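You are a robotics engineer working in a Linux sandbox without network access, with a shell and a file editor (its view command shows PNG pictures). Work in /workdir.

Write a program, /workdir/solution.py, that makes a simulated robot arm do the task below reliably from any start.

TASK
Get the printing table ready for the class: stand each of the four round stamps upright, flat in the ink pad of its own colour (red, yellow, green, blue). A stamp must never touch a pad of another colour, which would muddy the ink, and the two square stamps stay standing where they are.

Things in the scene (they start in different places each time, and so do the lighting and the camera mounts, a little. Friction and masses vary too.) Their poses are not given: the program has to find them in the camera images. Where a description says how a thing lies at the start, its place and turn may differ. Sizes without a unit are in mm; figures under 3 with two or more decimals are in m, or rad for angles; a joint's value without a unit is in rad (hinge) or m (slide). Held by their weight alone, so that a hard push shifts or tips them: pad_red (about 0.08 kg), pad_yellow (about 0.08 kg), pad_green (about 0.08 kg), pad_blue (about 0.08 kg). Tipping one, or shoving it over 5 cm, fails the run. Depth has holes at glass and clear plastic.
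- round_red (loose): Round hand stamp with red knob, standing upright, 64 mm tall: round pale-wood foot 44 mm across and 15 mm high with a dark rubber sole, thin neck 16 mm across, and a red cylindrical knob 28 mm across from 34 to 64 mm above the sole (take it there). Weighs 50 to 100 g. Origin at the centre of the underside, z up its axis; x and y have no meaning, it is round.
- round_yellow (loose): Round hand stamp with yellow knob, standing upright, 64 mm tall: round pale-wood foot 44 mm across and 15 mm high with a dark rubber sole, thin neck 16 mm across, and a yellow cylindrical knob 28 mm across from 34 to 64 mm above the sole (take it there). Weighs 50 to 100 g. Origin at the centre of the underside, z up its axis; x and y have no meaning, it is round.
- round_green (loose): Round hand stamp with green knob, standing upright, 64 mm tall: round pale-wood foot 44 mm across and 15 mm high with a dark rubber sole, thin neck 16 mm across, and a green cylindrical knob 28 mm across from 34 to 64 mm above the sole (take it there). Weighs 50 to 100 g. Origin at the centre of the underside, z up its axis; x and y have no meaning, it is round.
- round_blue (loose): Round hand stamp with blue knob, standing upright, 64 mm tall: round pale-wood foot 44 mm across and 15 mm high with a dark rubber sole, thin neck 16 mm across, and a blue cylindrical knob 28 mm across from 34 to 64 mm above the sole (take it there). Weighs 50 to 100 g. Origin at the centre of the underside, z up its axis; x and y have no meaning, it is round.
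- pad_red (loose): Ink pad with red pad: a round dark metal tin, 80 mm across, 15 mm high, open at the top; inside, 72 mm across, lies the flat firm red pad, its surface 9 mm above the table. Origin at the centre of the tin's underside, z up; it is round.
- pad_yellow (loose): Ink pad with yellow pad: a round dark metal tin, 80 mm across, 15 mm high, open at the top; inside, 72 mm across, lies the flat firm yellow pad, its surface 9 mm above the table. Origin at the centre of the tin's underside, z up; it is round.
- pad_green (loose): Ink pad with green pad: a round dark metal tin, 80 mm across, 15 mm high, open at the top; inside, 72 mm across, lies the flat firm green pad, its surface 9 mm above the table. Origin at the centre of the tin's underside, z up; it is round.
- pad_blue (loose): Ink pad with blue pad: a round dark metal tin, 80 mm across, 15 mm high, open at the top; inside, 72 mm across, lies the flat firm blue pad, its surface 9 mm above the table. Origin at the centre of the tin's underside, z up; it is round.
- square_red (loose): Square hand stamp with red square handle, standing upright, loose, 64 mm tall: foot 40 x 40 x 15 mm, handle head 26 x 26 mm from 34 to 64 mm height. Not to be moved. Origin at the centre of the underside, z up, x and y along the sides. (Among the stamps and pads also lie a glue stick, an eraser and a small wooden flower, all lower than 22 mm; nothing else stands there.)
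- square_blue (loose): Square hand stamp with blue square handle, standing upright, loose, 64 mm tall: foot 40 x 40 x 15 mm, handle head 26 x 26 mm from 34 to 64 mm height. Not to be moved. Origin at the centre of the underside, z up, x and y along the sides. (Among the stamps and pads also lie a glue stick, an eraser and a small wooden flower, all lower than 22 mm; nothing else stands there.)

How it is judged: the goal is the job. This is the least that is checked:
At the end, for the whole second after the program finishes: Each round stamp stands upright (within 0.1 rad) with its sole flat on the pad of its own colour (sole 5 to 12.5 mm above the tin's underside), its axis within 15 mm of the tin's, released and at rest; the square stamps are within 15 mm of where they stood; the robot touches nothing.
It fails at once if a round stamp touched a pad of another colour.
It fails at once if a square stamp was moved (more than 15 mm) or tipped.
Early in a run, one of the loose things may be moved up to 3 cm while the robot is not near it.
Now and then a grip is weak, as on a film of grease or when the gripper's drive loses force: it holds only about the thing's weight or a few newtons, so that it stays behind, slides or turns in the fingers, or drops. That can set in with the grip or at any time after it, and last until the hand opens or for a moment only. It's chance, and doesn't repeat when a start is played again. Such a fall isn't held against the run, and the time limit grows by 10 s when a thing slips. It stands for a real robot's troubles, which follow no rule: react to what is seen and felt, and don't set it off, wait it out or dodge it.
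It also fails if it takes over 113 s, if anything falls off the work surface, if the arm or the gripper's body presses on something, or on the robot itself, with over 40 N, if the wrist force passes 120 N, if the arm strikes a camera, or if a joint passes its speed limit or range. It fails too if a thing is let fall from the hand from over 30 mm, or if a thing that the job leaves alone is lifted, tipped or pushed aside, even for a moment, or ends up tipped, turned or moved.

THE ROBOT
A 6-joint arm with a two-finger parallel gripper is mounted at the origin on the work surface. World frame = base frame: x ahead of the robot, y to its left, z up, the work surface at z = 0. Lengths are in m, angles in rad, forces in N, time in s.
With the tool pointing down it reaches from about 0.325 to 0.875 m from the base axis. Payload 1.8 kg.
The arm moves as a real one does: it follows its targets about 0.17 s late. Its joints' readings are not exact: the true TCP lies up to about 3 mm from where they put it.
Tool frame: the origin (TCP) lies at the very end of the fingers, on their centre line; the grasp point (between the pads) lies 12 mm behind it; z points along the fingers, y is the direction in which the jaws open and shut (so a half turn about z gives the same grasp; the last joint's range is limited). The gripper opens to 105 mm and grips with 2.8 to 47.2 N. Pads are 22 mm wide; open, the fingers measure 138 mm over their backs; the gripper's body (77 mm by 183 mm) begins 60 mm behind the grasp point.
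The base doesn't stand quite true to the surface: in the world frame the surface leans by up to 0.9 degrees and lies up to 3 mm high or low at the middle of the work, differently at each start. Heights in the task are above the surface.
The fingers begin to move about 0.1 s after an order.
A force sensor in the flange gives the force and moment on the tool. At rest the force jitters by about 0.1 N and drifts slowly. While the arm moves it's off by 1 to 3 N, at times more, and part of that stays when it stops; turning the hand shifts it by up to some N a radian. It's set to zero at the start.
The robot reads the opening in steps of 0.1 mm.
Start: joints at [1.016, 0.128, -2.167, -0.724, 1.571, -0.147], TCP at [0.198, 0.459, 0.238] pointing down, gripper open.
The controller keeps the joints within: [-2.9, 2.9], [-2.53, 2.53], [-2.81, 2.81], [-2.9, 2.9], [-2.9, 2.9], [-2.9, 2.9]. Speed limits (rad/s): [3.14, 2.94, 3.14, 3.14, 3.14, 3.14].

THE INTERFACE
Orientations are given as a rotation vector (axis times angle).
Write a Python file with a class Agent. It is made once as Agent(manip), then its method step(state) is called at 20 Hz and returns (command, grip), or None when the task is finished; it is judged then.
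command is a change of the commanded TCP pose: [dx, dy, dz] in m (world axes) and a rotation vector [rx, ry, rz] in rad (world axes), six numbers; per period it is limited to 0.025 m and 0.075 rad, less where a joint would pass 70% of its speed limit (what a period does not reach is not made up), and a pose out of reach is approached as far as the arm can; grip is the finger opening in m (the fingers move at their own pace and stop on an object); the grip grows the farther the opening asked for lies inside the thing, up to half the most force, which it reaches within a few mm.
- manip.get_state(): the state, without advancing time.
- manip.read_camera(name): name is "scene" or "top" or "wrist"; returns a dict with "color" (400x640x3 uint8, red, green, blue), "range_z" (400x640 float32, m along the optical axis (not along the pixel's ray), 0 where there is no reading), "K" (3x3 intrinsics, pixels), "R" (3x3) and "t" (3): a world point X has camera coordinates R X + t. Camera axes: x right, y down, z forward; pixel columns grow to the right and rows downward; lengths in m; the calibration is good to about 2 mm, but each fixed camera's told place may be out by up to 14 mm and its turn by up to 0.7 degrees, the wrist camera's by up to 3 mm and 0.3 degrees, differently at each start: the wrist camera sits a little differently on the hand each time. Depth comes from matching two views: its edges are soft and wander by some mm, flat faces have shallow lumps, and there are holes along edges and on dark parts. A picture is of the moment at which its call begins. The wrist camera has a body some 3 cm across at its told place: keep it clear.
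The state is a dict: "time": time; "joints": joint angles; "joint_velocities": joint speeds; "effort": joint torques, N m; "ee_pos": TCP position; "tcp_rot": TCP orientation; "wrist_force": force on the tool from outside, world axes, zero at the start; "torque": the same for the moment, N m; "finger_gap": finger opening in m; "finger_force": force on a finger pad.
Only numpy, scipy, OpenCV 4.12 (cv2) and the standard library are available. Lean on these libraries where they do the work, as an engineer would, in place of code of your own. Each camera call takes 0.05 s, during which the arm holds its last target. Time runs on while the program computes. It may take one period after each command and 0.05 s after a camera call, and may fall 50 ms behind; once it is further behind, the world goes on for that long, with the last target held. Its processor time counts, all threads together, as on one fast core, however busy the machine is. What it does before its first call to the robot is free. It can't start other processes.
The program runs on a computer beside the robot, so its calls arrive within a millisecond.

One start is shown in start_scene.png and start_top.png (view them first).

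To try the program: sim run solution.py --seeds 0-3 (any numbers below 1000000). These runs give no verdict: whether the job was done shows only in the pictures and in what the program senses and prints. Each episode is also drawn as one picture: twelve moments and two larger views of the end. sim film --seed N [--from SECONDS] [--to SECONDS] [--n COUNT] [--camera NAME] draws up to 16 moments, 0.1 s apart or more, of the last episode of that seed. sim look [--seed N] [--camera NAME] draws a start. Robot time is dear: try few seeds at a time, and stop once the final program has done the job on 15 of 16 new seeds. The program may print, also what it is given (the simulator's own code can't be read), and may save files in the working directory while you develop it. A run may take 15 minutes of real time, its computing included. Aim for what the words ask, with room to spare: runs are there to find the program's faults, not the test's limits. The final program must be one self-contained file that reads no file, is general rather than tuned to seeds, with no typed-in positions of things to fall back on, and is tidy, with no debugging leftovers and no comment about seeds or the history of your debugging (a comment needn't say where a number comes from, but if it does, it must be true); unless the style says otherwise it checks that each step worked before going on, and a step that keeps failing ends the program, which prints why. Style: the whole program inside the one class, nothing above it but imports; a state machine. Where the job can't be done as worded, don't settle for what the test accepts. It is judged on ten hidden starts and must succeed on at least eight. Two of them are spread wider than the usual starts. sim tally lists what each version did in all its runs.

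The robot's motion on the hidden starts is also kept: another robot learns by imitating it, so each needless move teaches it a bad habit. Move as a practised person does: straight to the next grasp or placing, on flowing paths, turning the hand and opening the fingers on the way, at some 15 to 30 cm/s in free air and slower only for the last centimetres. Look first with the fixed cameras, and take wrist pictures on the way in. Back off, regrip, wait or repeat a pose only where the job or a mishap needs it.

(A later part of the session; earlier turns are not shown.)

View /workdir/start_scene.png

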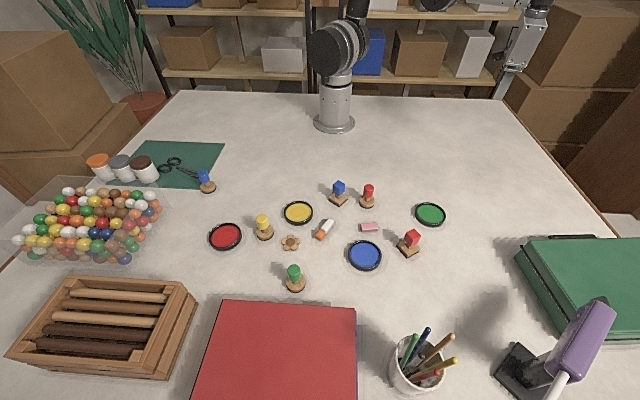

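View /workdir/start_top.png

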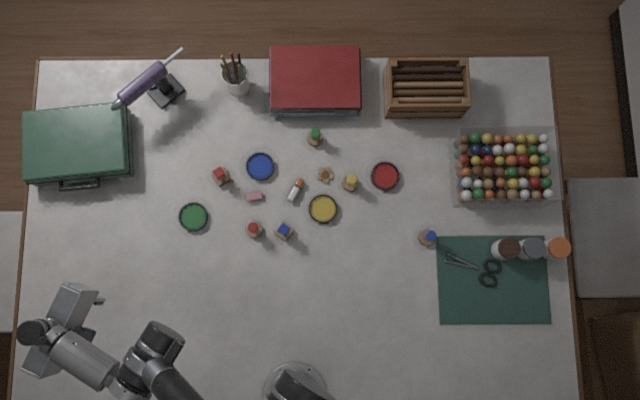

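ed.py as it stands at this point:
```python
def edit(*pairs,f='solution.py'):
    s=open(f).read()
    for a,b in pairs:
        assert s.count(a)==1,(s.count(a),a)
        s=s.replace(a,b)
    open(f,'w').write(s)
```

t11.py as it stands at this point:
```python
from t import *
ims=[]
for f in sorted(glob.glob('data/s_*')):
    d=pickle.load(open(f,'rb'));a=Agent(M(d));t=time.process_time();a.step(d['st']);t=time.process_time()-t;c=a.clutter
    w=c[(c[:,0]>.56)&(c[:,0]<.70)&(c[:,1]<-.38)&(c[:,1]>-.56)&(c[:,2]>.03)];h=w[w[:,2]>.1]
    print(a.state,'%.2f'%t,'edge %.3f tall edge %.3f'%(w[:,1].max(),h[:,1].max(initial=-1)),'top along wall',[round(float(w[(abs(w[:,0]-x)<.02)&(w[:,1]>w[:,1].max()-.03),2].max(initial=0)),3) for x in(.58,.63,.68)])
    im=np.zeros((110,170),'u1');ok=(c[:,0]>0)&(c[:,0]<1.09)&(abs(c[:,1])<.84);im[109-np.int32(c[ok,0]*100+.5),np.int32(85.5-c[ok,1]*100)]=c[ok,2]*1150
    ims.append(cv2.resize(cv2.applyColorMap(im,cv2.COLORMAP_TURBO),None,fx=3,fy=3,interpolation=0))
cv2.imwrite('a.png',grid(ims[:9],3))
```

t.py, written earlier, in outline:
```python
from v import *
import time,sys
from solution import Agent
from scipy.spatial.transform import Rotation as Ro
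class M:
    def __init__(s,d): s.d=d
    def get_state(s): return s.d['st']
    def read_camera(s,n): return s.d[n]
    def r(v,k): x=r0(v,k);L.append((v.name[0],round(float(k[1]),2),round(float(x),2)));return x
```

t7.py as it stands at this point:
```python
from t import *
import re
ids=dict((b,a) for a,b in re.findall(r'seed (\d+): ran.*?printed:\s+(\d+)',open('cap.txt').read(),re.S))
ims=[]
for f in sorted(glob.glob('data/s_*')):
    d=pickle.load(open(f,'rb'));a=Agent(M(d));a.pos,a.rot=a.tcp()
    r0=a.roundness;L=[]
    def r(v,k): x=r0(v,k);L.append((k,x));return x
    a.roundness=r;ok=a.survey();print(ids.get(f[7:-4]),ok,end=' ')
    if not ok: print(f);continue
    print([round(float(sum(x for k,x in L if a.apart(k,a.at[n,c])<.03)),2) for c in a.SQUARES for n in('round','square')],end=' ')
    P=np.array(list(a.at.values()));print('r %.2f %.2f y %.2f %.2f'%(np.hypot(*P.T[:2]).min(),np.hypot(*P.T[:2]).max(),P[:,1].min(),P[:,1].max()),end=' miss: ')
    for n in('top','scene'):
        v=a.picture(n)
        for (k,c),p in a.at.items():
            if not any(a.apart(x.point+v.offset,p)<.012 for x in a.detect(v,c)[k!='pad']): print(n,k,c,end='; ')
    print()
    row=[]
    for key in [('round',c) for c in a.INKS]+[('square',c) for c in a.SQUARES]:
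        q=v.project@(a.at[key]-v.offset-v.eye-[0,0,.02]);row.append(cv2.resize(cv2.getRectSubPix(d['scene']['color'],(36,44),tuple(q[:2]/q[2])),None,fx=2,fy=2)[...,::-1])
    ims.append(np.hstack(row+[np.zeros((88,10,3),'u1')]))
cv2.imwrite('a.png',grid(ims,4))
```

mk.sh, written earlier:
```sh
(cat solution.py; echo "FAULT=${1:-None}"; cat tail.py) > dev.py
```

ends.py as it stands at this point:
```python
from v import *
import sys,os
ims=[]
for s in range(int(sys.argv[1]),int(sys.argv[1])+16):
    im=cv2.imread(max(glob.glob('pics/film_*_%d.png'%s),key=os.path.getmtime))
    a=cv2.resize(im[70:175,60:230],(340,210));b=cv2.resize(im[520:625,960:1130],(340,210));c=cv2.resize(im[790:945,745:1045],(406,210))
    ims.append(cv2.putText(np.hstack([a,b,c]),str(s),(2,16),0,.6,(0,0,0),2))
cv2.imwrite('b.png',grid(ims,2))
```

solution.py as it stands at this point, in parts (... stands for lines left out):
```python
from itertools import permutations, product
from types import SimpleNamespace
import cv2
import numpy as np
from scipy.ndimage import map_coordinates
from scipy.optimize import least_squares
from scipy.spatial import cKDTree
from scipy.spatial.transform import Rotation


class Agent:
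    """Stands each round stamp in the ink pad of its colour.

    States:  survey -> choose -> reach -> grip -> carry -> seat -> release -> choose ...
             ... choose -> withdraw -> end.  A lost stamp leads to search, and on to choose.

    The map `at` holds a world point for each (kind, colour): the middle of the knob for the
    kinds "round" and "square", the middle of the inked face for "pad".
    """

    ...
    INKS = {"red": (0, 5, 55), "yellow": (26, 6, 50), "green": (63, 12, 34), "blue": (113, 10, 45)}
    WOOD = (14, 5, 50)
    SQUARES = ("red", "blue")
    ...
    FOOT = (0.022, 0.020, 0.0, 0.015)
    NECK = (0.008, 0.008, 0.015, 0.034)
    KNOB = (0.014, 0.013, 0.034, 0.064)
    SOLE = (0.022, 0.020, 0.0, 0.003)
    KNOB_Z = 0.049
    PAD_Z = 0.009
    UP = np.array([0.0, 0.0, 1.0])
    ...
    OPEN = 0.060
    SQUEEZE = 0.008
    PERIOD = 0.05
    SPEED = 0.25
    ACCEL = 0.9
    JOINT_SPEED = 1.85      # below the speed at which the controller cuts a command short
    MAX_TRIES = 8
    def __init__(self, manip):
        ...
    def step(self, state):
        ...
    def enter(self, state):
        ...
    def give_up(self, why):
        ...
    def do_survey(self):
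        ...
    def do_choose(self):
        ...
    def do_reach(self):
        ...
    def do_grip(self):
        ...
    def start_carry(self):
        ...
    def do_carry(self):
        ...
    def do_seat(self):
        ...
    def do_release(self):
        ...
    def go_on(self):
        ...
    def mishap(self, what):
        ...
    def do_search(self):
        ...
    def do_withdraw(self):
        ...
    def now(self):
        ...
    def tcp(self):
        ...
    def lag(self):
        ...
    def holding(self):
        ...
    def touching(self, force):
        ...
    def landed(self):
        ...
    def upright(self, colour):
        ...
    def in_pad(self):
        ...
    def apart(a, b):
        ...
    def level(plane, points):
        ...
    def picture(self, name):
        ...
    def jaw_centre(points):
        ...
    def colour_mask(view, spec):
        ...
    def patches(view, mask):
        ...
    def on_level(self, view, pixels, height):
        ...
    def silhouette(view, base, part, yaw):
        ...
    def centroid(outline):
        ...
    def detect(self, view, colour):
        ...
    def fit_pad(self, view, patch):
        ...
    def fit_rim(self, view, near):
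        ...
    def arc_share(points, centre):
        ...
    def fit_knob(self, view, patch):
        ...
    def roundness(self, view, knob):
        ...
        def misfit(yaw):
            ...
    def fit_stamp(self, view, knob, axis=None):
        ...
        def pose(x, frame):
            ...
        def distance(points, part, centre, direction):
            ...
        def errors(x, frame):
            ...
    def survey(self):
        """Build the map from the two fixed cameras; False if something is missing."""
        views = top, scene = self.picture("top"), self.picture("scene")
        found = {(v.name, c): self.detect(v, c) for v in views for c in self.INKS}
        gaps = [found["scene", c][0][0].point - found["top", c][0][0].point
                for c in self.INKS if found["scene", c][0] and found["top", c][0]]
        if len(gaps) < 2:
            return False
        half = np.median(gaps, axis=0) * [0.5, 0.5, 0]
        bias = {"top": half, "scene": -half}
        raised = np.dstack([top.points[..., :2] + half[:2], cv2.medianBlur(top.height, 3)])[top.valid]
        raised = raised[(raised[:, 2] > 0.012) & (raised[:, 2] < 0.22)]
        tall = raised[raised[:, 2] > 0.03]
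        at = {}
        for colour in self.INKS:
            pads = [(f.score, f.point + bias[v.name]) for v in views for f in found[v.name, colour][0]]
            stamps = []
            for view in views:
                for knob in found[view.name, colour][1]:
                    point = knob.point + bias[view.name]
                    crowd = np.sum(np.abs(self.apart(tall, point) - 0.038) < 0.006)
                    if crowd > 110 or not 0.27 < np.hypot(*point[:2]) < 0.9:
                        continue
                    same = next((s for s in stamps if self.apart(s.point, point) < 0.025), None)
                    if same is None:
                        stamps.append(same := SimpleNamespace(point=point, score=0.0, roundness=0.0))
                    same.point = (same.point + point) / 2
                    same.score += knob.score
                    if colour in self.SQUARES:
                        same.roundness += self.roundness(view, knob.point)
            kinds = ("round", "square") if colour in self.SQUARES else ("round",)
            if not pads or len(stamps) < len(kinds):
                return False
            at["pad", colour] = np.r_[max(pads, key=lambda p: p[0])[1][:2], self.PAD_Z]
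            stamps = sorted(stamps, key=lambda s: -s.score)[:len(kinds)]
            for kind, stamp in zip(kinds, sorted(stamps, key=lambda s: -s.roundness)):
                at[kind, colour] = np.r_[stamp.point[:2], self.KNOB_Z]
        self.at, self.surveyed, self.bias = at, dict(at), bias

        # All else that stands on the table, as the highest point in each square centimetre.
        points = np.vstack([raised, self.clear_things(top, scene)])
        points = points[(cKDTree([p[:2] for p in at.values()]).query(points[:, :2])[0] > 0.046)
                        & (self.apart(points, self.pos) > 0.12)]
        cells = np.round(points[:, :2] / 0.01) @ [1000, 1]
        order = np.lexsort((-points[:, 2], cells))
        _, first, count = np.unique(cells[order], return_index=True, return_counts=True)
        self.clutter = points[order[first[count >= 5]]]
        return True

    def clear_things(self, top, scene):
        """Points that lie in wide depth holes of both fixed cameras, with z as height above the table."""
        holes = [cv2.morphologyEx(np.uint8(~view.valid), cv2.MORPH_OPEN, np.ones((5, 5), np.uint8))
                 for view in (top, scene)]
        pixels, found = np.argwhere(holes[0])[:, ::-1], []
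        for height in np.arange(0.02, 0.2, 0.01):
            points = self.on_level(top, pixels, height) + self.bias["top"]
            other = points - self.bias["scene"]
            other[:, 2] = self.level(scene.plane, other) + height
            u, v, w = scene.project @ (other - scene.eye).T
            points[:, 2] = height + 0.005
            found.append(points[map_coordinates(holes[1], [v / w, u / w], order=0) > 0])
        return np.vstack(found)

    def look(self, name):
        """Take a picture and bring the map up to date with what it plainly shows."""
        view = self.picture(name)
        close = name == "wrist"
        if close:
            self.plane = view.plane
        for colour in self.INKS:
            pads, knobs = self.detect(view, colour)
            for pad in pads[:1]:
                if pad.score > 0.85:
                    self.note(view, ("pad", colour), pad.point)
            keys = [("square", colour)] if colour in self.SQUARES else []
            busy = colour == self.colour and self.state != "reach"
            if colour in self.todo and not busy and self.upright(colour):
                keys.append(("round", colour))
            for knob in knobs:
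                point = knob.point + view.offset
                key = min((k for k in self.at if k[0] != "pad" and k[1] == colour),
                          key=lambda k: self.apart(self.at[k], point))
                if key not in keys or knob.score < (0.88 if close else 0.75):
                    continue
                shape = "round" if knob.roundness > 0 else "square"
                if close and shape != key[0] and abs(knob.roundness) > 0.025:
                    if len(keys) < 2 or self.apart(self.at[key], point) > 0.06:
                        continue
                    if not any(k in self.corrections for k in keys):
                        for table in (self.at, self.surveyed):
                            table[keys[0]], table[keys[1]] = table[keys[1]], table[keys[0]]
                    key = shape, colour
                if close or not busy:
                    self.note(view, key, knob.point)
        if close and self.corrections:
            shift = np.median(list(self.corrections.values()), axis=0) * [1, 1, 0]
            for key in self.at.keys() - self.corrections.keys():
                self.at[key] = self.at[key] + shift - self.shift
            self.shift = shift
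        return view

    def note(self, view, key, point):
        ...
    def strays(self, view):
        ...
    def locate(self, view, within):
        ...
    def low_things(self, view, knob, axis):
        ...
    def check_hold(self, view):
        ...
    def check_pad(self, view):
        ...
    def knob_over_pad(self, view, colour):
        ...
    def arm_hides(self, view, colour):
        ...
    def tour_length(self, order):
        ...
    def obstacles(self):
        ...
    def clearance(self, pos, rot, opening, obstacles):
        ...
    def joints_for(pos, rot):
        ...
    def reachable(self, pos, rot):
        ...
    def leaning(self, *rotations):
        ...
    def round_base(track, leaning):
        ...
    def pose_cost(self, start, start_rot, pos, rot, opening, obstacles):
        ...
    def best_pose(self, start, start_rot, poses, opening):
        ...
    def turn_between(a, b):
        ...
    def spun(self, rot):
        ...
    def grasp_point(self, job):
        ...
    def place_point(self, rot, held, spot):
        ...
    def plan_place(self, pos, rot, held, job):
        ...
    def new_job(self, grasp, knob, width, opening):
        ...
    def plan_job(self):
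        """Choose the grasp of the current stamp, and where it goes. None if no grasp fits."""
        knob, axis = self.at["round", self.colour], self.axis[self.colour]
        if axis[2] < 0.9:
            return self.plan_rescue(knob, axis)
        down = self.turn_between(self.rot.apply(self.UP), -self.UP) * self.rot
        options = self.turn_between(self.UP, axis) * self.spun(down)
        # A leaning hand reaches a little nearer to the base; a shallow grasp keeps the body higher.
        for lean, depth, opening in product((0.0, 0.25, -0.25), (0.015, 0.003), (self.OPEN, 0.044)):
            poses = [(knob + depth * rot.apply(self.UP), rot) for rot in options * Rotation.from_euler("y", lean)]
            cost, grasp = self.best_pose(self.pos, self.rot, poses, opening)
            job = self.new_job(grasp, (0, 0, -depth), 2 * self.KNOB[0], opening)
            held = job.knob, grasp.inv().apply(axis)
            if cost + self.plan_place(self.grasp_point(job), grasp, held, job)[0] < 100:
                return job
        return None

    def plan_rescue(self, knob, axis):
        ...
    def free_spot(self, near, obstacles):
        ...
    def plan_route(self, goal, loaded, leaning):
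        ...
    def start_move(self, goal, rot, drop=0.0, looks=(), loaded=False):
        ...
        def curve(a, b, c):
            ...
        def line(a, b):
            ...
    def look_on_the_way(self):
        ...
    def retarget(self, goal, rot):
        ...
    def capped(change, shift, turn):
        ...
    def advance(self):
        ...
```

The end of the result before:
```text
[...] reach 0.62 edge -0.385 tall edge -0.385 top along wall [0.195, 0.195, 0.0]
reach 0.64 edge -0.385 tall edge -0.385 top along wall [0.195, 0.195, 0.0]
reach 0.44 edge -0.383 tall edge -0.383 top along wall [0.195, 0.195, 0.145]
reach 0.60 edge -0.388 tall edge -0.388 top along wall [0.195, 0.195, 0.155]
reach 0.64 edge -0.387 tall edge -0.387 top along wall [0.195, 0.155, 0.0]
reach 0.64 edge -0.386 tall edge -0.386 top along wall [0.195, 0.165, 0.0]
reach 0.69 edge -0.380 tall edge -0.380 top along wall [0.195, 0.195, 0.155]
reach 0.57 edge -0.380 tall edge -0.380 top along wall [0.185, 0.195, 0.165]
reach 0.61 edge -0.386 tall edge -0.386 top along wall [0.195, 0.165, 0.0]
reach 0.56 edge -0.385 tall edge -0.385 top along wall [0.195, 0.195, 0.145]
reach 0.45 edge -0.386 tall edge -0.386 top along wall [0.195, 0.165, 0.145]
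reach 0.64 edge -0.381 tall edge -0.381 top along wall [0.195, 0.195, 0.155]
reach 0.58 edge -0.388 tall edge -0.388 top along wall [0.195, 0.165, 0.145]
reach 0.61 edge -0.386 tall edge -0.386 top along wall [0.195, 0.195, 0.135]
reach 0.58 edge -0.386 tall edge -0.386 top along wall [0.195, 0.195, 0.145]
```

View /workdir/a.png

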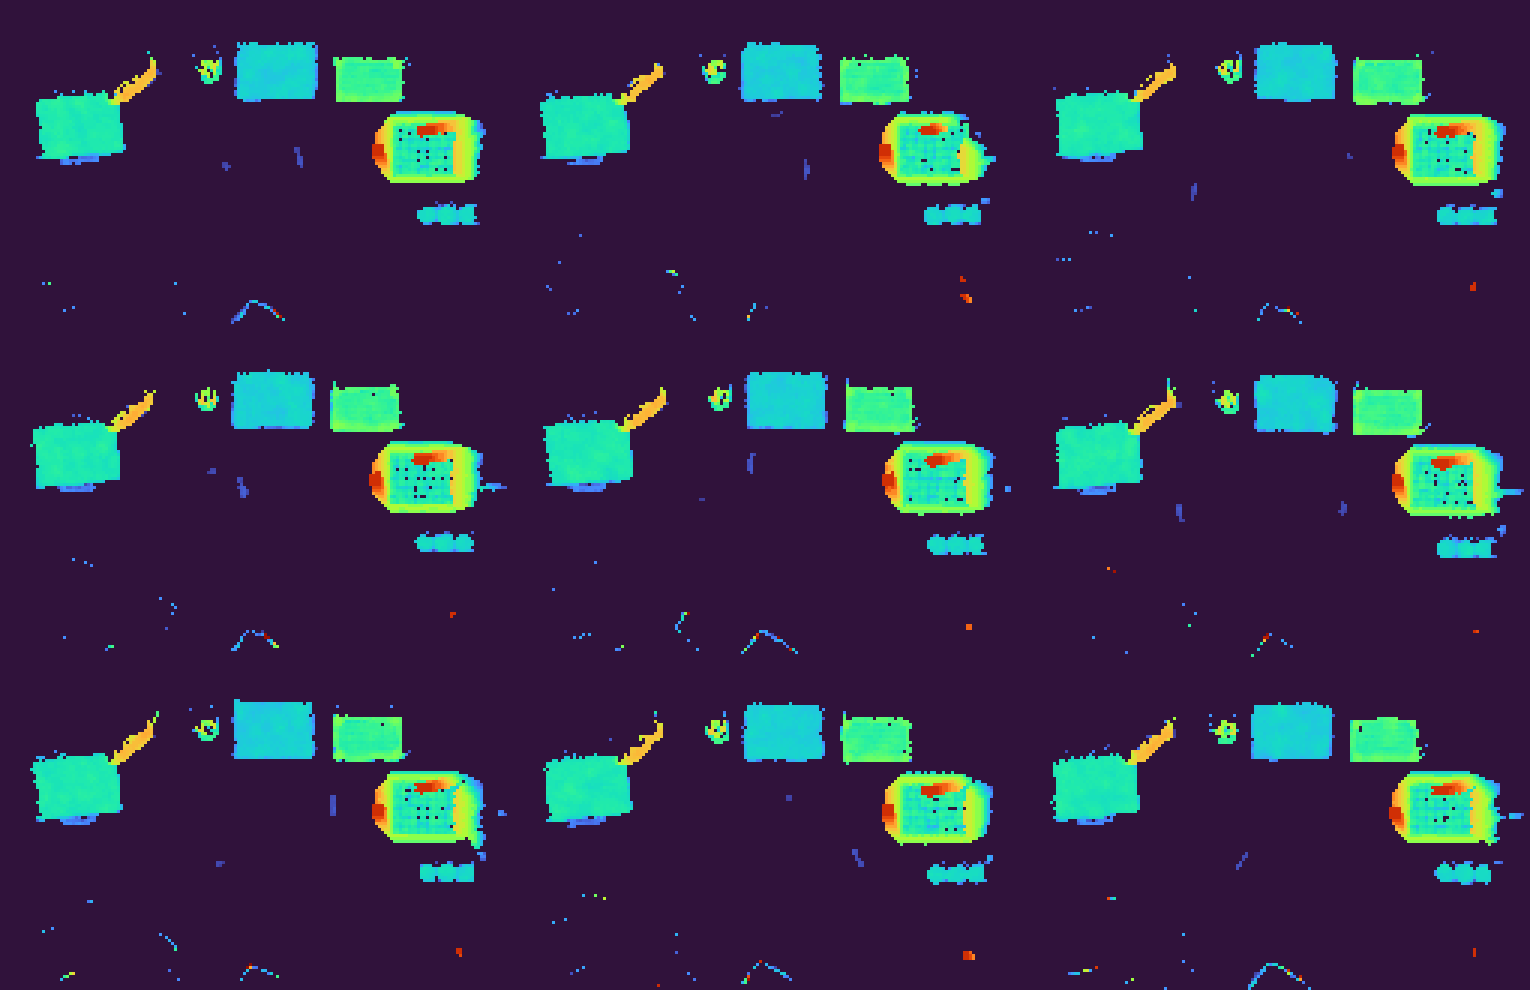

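```bash
cd /workdir; python3 - <<'E'
from ed import edit
s=open('solution.py').read()
def span(a,b): i=s.index(a); return s[i:s.index(b,i)]
edit((span('    def clear_things','    def look(self'),
'''    def clear_things(self, top):
        """Points on clear walls: columns that lie in a wide depth hole from the table upwards."""
        holes = cv2.morphologyEx(np.uint8(~top.valid), cv2.MORPH_OPEN, np.ones((5, 5), np.uint8))
        feet, found = self.on_level(top, np.argwhere(holes)[:, ::-1], 0.0), []
        for height in np.arange(0.01, 0.15, 0.01):
            u, v, w = top.project @ (feet + height * self.UP - top.eye).T
            feet = feet[map_coordinates(holes, [v / w, u / w], order=0) > 0]
            found.append(feet * [1, 1, 0] + self.bias["top"] + (height + 0.005) * self.UP)
        return np.vstack(found)

'''),('self.clear_things(top, scene)','self.clear_things(top)'))
E
python3 t11.py | awk 'NR%3==0'; rm data/r*; sh mk.sh; sim run dev.py --seeds 5007,5008,10 | grep -v stands; grep -h -e '-> grip' -e '-> release' data/r*.txt
```

View /workdir/a.png

```text
reach 0.45 edge -0.441 tall edge -0.441 top along wall [0.115, 0.125, 0.145]
reach 0.62 edge -0.440 tall edge -0.440 top along wall [0.115, 0.115, 0.145]
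reach 0.55 edge -0.432 tall edge -0.432 top along wall [0.125, 0.125, 0.145]
reach 0.59 edge -0.434 tall edge -0.434 top along wall [0.125, 0.125, 0.145]
reach 0.54 edge -0.448 tall edge -0.448 top along wall [0.115, 0.125, 0.145]
reach 0.64 edge -0.442 tall edge -0.442 top along wall [0.105, 0.105, 0.145]
reach 0.73 edge -0.435 tall edge -0.435 top along wall [0.115, 0.115, 0.145]
reach 0.54 edge -0.446 tall edge -0.446 top along wall [0.115, 0.115, 0.145]
reach 0.47 edge -0.439 tall edge -0.439 top along wall [0.115, 0.115, 0.145]
reach 0.75 edge -0.443 tall edge -0.443 top along wall [0.115, 0.115, 0.145]
reach 0.61 edge -0.432 tall edge -0.432 top along wall [0.115, 0.125, 0.145]
reach 0.53 edge -0.438 tall edge -0.438 top along wall [0.115, 0.115, 0.145]
reach 0.71 edge -0.434 tall edge -0.434 top along wall [0.125, 0.115, 0.145]
seed 5007: ran (26.19 s, 0.59 s of it while the program computed)
  peaks (forces smoothed over 0.04 s; joint_speed as a share of its limit): {'wrist_N': 15.13, 'joint_speed': 0.36}
  printed:
       t 5.8 off [0.0001 0.0014 0.049 ]
       t 11.1 off [0.     0.0001 0.0487]
       t 15.4 off [-0.0003  0.0013  0.049 ]
       t 23.8 off [-0.0015  0.0011  0.0489]
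    All four round stamps stand in their pads.
    id 01073
seed 5008: ran (20.87 s, 0.57 s of it while the program computed)
  peaks (forces smoothed over 0.04 s; joint_speed as a share of its limit): {'wrist_N': 21.49, 'joint_speed': 0.32}
  printed:
       t 4.7 off [0.0011 0.0018 0.0489]
       t 9.0 off [0.0008 0.0029 0.0489]
       t 13.4 off [0.0008 0.0009 0.0489]
       t 18.4 off [0.0018 0.0025 0.0489]
    All four round stamps stand in their pads.
    id 45916
seed 10: ran (23.2 s, 0.55 s of it while the program computed)
  peaks (forces smoothed over 0.04 s; joint_speed as a share of its limit): {'wrist_N': 16.01, 'joint_speed': 0.3}
  printed:
       t 5.6 off [0.0006 0.0014 0.049 ]
       t 10.0 off [0.0009 0.002  0.0489]
       t 16.3 off [0.0022 0.0003 0.049 ]
       t 20.8 off [0.0027 0.0008 0.049 ]
    All four round stamps stand in their pads.
    id 07546
seed 10 drawn, picture: /workdir/pics/film_98_10.png
seed 5007 drawn, picture: /workdir/pics/film_98_5007.png
seed 5008 drawn, picture: /workdir/pics/film_98_5008.png
3 run
2.92 -> grip yellow [0.5759 0.1582 0.0321] gap 0.0600 fz -0.0  
5.42 -> release yellow [ 0.6875 -0.0385  0.0416] gap 0.0275 fz 3.4  dz -0.0004
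8.12 -> grip blue [ 0.4055 -0.2079  0.0376] gap 0.0600 fz 0.5  
10.77 -> release blue [0.4391 0.0721 0.0432] gap 0.0275 fz 3.1  dz -0.0001
12.87 -> grip red [ 0.5483 -0.0475  0.0339] gap 0.0600 fz -0.0  
15.02 -> release red [ 0.5599 -0.2016  0.048 ] gap 0.0275 fz 3.4  dz 0.0002
18.67 -> grip green [ 0.5775 -0.4012  0.0372] gap 0.0600 fz 0.2  
23.47 -> release green [0.4465 0.3179 0.0415] gap 0.0275 fz 4.5  dz 0.0001
2.51 -> grip red [0.4725 0.202  0.0354] gap 0.0600 fz -0.1  
5.26 -> release red [0.6434 0.1373 0.0368] gap 0.0277 fz 0.9  dz -0.0053
7.11 -> grip green [0.6226 0.0272 0.0342] gap 0.0600 fz -0.8  
9.66 -> release green [ 0.4539 -0.1633  0.0426] gap 0.0276 fz 4.8  dz -0.0001
12.51 -> grip yellow [ 0.4443 -0.389   0.0322] gap 0.0600 fz -0.1  
15.96 -> release yellow [0.5105 0.0132 0.043 ] gap 0.0275 fz 4.0  dz 0.0000
17.71 -> grip blue [0.4503 0.1074 0.0367] gap 0.0600 fz -0.7  
20.46 -> release blue [ 0.6337 -0.0852  0.0408] gap 0.0275 fz 3.7  dz 0.0002
2.05 -> grip yellow [0.3908 0.2861 0.0297] gap 0.0600 fz -1.7  
4.35 -> release yellow [0.4149 0.121  0.0403] gap 0.0275 fz 10.2  dz 0.0002
6.60 -> grip green [0.6162 0.188  0.0331] gap 0.0600 fz 0.1  
8.65 -> release green [0.641  0.0693 0.0421] gap 0.0275 fz 6.0  dz -0.0000
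10.50 -> grip red [ 0.614  -0.0529  0.0338] gap 0.0600 fz -0.5  
13.10 -> release red [ 0.4245 -0.2008  0.0391] gap 0.0275 fz 9.4  dz -0.0000
15.30 -> grip blue [ 0.4776 -0.0342  0.0305] gap 0.0600 fz -0.1  
18.10 -> release blue [ 0.5352 -0.2714  0.0399] gap 0.0275 fz 6.1  dz -0.0000
```

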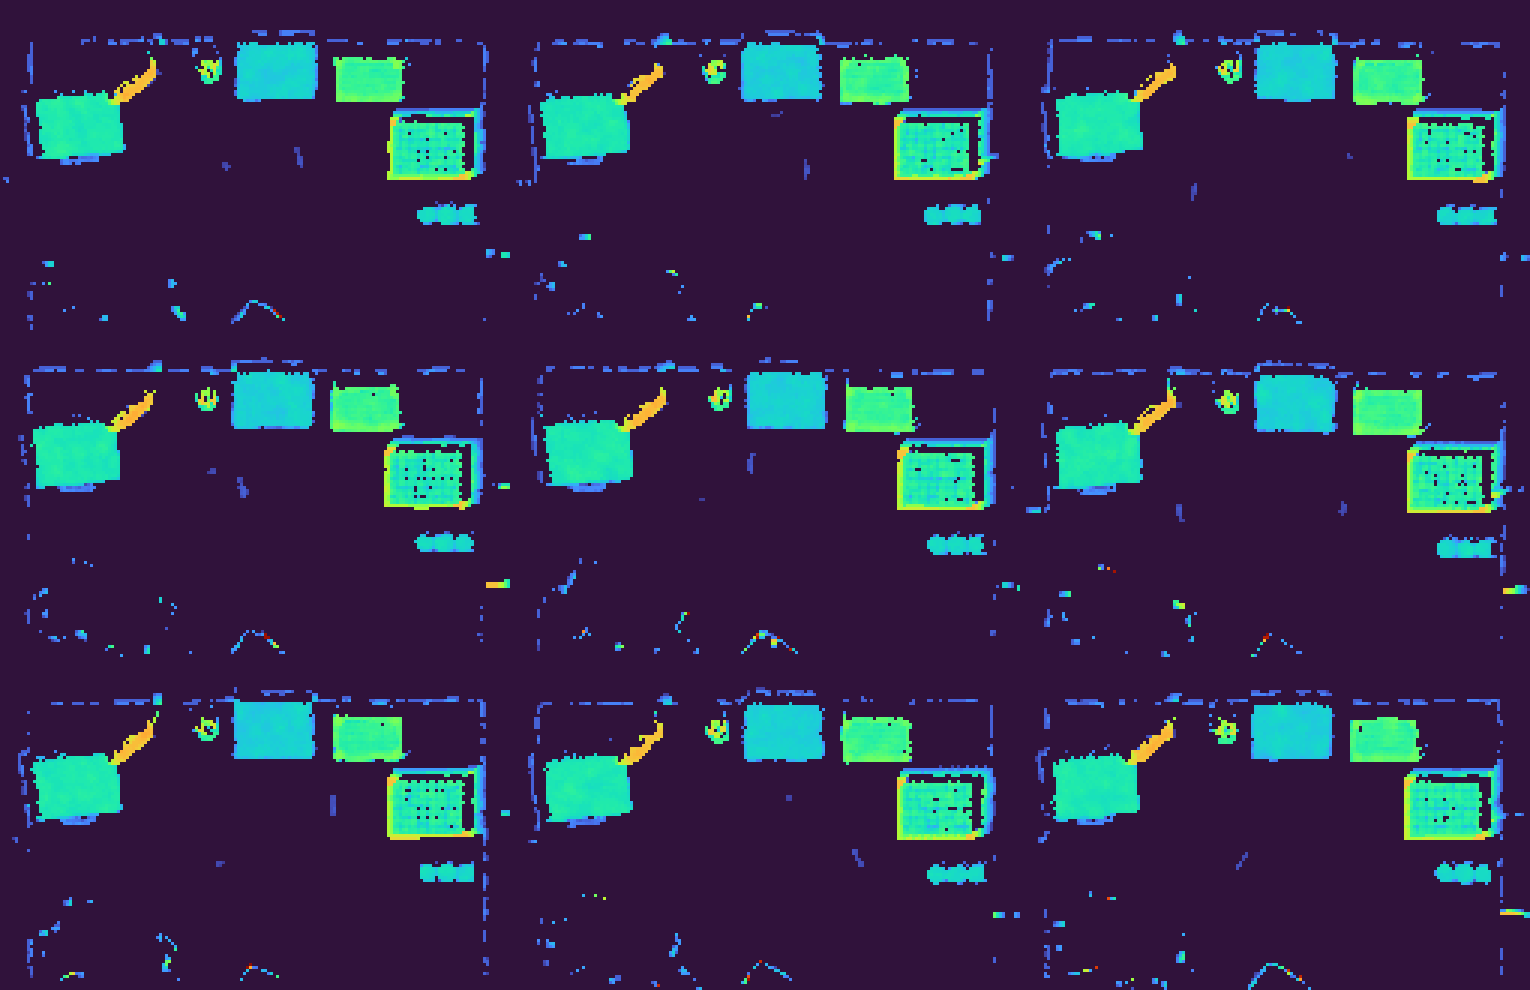

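```bash
cd /workdir; python3 - <<'E'
from ed import edit
edit(('''        raised = np.dstack([top.points[..., :2] + half[:2], cv2.medianBlur(top.height, 3)])[top.valid]
        raised = raised[(raised[:, 2] > 0.012) & (raised[:, 2] < 0.22)]
''','''        off_arm = cv2.dilate(np.uint8((top.height > 0.22) & top.valid), np.ones((25, 25), np.uint8)) == 0
        raised = np.dstack([top.points[..., :2] + half[:2], cv2.medianBlur(top.height, 3)])[top.valid & off_arm]
        raised = raised[(raised[:, 2] > 0.012) & (raised[:, 2] < 0.22)]
'''),('self.clear_things(top)','self.clear_things(top, ~top.valid & off_arm)'),('def clear_things(self, top):','def clear_things(self, top, holes):'),
('np.uint8(~top.valid), cv2.MORPH_OPEN','np.uint8(holes), cv2.MORPH_OPEN'),
('''points[(cKDTree([p[:2] for p in at.values()]).query(points[:, :2])[0] > 0.046)
                        & (self.apart(points, self.pos) > 0.12)]''','points[cKDTree([p[:2] for p in at.values()]).query(points[:, :2])[0] > 0.046]'))
E
cat > t12.py <<'E'
from t import *
for f in sorted(glob.glob('data/s_*'))[::5]:
    d=pickle.load(open(f,'rb'));a=Agent(M(d));a.step(d['st']);c=a.clutter;o=[]
    at={k:p for k,p in a.at.items() if k[1]==a.colour and k[0]!='square'};a.pos=np.array([.5,0,.05])
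    for kind,x,y in[('round',.58,-.39),('round',.58,-.41),('round',.66,-.40),('pad',.56,-.38),('pad',.56,-.395),('round',.6,.42),('round',.34,0),('pad',.34,0),('round',.73,0),('round',.74,.2)]:
        a.at=dict(at);a.at[kind,a.colour]=np.array([x,y,.049]);t=time.process_time();j=a.plan_job();o.append('NONE' if j is None else '%.2f/%d/%.2fs'%(np.arccos(min(1,-j.grasp.apply(a.UP)[2])),-j.knob[2]*1e3,time.process_time()-t))
    print(np.sum((c[:,0]<.35)&(c[:,0]>.1)&(abs(c[:,1]-.2)<.4)),*o)
E
python3 t12.py; python3 t7.py | grep -c True
```

```text
0 0.00/15/0.03s 0.25/3/0.18s 0.25/15/0.07s 0.00/15/0.00s 0.00/15/0.01s 0.00/15/0.00s 0.25/15/0.05s 0.25/15/0.06s 0.00/15/0.01s 0.00/15/0.00s
0 0.25/15/0.22s NONE 0.25/15/0.07s 0.00/15/0.01s 0.00/3/0.04s 0.00/15/0.00s 0.25/15/0.06s 0.25/15/0.06s 0.00/15/0.01s 0.00/15/0.00s
0 0.25/15/0.16s 0.25/3/0.12s 0.25/15/0.08s 0.00/15/0.01s 0.00/3/0.04s 0.00/15/0.00s 0.25/15/0.06s 0.25/15/0.06s 0.00/15/0.01s 0.00/15/0.00s
0 0.00/15/0.02s 0.25/15/0.14s 0.00/15/0.02s 0.00/15/0.00s 0.00/15/0.01s 0.00/15/0.00s 0.25/15/0.06s 0.25/15/0.05s 0.00/15/0.01s 0.00/15/0.00s
0 0.25/15/0.15s 0.25/3/0.15s 0.25/15/0.09s 0.00/15/0.01s 0.00/3/0.04s 0.00/15/0.01s 0.25/15/0.06s 0.25/15/0.07s 0.00/15/0.01s 0.00/15/0.01s
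0 0.25/15/0.17s NONE 0.25/3/0.13s 0.00/15/0.01s 0.25/15/0.09s 0.00/15/0.01s 0.25/15/0.06s 0.25/15/0.06s 0.00/15/0.01s 0.00/15/0.00s
0 0.00/15/0.03s 0.25/3/0.22s 0.25/15/0.08s 0.00/15/0.01s 0.00/3/0.04s 0.00/15/0.00s 0.25/15/0.05s 0.25/15/0.06s 0.00/15/0.01s 0.00/15/0.01s
0 0.25/15/0.20s 0.25/3/0.12s 0.25/15/0.08s 0.00/15/0.01s 0.00/3/0.04s 0.00/15/0.00s 0.25/15/0.06s 0.25/15/0.06s 0.00/15/0.01s 0.00/15/0.00s
40
```

```bash
cd /workdir; python3 - <<'E'
from ed import edit
edit(('product((0.0, 0.25, -0.25),','product((0.0, 0.25, -0.25, 0.5, -0.5),'),
('# A leaning hand reaches a little nearer to the base; a shallow grasp keeps the body higher.','# A leaning hand reaches nearer to the base or to a wall; a shallow grasp keeps the body higher.'))
E
python3 t12.py | grep -c NONE; awk 'length>120' solution.py; sim run solution.py --seeds 7000-7015 | grep -v -e 'stamp stands' -e drawn -e printed | sed 's/peaks (.*limit)//'; sed -i 's/im\[70:175,60:230\]/im[65:175,50:250]/; s/im\[520:625,960:1130\]/im[515:625,950:1150]/; s/im\[790:945,745:1045\]/im[800:990,725:1065]/; s/(340,210)/(380,210)/g; s/(406,210)/(376,210)/' ends.py; python3 ends.py 7000
```

View /workdir/b.png

```text
0
seed 7000: ran (23.61 s, 0.11 s of it while the program computed)
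  : {'wrist_N': 18.64, 'joint_speed': 0.37}
    All four round stamps stand in their pads.
seed 7001: ran (25.47 s, 0.12 s of it while the program computed)
  : {'wrist_N': 14.12, 'joint_speed': 0.31}
    The yellow stamp slipped out of the fingers.
    All four round stamps stand in their pads.
seed 7002: ran (22.04 s, 0.09 s of it while the program computed)
  : {'wrist_N': 20.53, 'joint_speed': 0.35}
    All four round stamps stand in their pads.
seed 7003: ran (26.06 s, 0.11 s of it while the program computed)
  : {'wrist_N': 17.85, 'joint_speed': 0.3}
    The red stamp slipped out of the fingers.
    The red stamp slipped out of the fingers.
    All four round stamps stand in their pads.
seed 7004: ran (19.52 s, 0.12 s of it while the program computed)
  : {'wrist_N': 15.55, 'joint_speed': 0.3}
    All four round stamps stand in their pads.
seed 7005: ran (20.58 s, 0.13 s of it while the program computed)
  : {'wrist_N': 17.09, 'joint_speed': 0.35}
    All four round stamps stand in their pads.
seed 7006: ran (24.17 s, 0.12 s of it while the program computed)
  : {'wrist_N': 18.99, 'joint_speed': 0.31}
    All four round stamps stand in their pads.
seed 7007: ran (23.01 s, 0.11 s of it while the program computed)
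  : {'wrist_N': 12.74, 'joint_speed': 0.35}
    All four round stamps stand in their pads.
seed 7008: ran (25.05 s, 0.1 s of it while the program computed)
  : {'wrist_N': 19.36, 'joint_speed': 0.32}
    The yellow stamp slipped out of the fingers.
    All four round stamps stand in their pads.
seed 7009: ran (27.31 s, 0.11 s of it while the program computed)
  : {'wrist_N': 17.61, 'joint_speed': 0.32}
    The red stamp slipped out of the fingers.
    All four round stamps stand in their pads.
seed 7010: ran (26.14 s, 0.09 s of it while the program computed)
  : {'wrist_N': 19.44, 'joint_speed': 0.3}
    The yellow stamp slipped out of the fingers.
    All four round stamps stand in their pads.
seed 7011: ran (22.98 s, 0.13 s of it while the program computed)
  : {'wrist_N': 20.23, 'joint_speed': 0.3}
    All four round stamps stand in their pads.
seed 7012: ran (21.62 s, 0.07 s of it while the program computed)
  : {'wrist_N': 14.0, 'joint_speed': 0.31}
    All four round stamps stand in their pads.
seed 7013: ran (23.4 s, 0.1 s of it while the program computed)
  : {'wrist_N': 11.19, 'joint_speed': 0.41}
    All four round stamps stand in their pads.
seed 7014: ran (23.46 s, 0.11 s of it while the program computed)
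  : {'wrist_N': 17.63, 'joint_speed': 0.35}
    All four round stamps stand in their pads.
seed 7015: ran (22.09 s, 0.14 s of it while the program computed)
  : {'wrist_N': 19.53, 'joint_speed': 0.35}
    All four round stamps stand in their pads.
16 run
```

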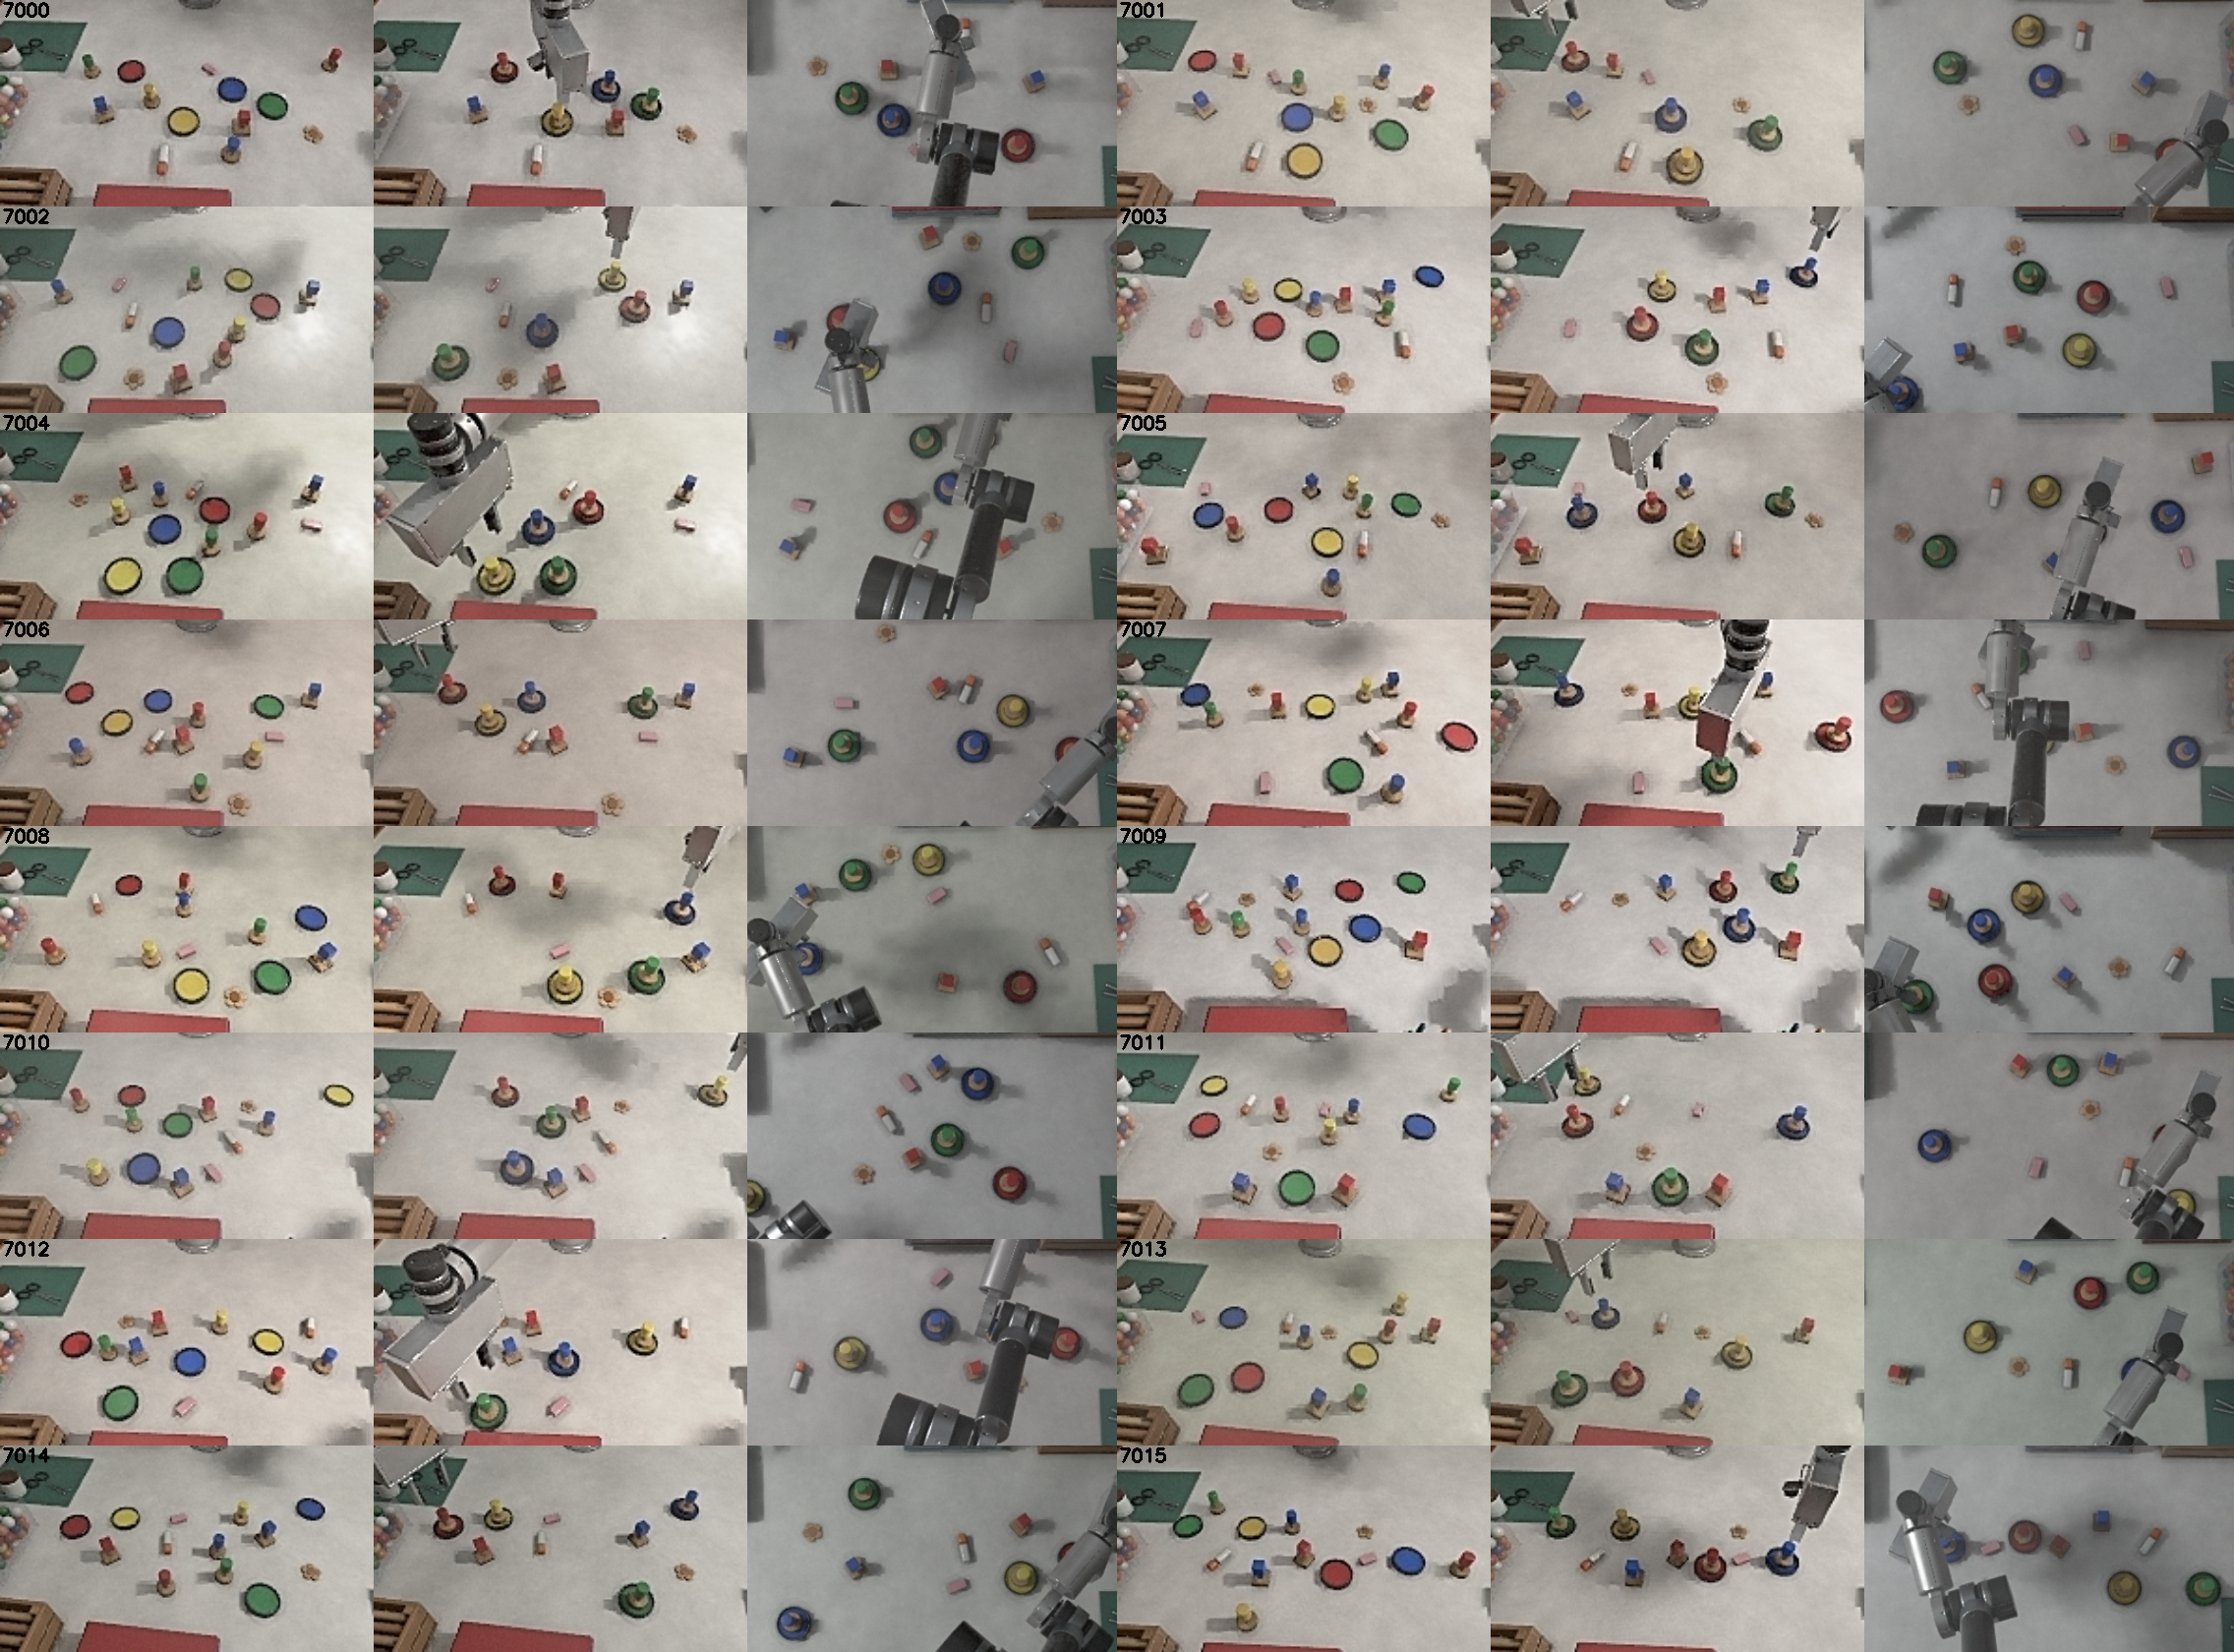

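```bash
cd /workdir; sim tally | tail -8; grep -niE 'seed|debug|open\(|pickle' solution.py; python3 -c "
import ast;print([type(n).__name__ for n in ast.parse(open('solution.py').read()).body])"; rm -rf data __pycache__ t.py t[0-9]*.py v.py v2.py k.py ed.py ends.py tail.py dev.py cap.py cap.txt probe.py mk.sh a.png b.png c.png; ls; wc -l solution.py
```

```text
version 10, dev.py: 3 runs, on seeds 12-14; peak wrist force 22 N, highest fall 40 mm, largest shift of a thing to be left alone 3 mm
version 11, dev.py: 3 runs, on seeds 14-16; peak wrist force 19 N, highest fall 70 mm, largest shift of a thing to be left alone 14 mm
version 12, dev.py: 4 runs, on seeds 15-18; peak wrist force 19 N, highest fall 60 mm, largest shift of a thing to be left alone 5 mm
version 13, dev.py: 1 runs, on seeds 19; peak wrist force 12 N, highest fall 0 mm, largest shift of a thing to be left alone 0 mm
version 14, solution.py: 16 runs, on seeds 5000-5015; peak wrist force 22 N, highest fall 0 mm, largest shift of a thing to be left alone 0 mm
version 15, dev.py: 1 runs, on seeds 5007; peak wrist force 20 N, highest fall 0 mm, largest shift of a thing to be left alone 0 mm
version 16, dev.py: 3 runs, on seeds 10,5007-5008; peak wrist force 22 N, highest fall 0 mm, largest shift of a thing to be left alone 0 mm
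version 17, solution.py as it stands: 16 runs, on seeds 7000-7015; peak wrist force 20 N, highest fall 0 mm, largest shift of a thing to be left alone 0 mm
['ImportFrom', 'ImportFrom', 'Import', 'Import', 'ImportFrom', 'ImportFrom', 'ImportFrom', 'ImportFrom', 'ClassDef']
pics
solution.py
start_scene.png
start_top.png
1107 solution.py
```

```bash
cd /workdir; sim tally | head -12
```

```text
versions 1-5: 21 runs
version 6, dev.py: 4 runs, on seeds 9-12; peak wrist force 21 N, highest fall 39 mm, largest shift of a thing to be left alone 0 mm
version 7, cap.py: 32 runs, on seeds 100-131; peak wrist force 0 N, highest fall 0 mm, largest shift of a thing to be left alone 0 mm
version 8, dev.py: 4 runs, on seeds 114-115,123,127; peak wrist force 20 N, highest fall 0 mm, largest shift of a thing to be left alone 0 mm
version 9, dev.py: 6 runs, on seeds 20-24,115; peak wrist force 20 N, highest fall 0 mm, largest shift of a thing to be left alone 0 mm
version 10, dev.py: 3 runs, on seeds 12-14; peak wrist force 22 N, highest fall 40 mm, largest shift of a thing to be left alone 3 mm
version 11, dev.py: 3 runs, on seeds 14-16; peak wrist force 19 N, highest fall 70 mm, largest shift of a thing to be left alone 14 mm
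version 12, dev.py: 4 runs, on seeds 15-18; peak wrist force 19 N, highest fall 60 mm, largest shift of a thing to be left alone 5 mm
version 13, dev.py: 1 runs, on seeds 19; peak wrist force 12 N, highest fall 0 mm, largest shift of a thing to be left alone 0 mm
version 14, solution.py: 16 runs, on seeds 5000-5015; peak wrist force 22 N, highest fall 0 mm, largest shift of a thing to be left alone 0 mm
version 15, dev.py: 1 runs, on seeds 5007; peak wrist force 20 N, highest fall 0 mm, largest shift of a thing to be left alone 0 mm
version 16, dev.py: 3 runs, on seeds 10,5007-5008; peak wrist force 22 N, highest fall 0 mm, largest shift of a thing to be left alone 0 mm
```

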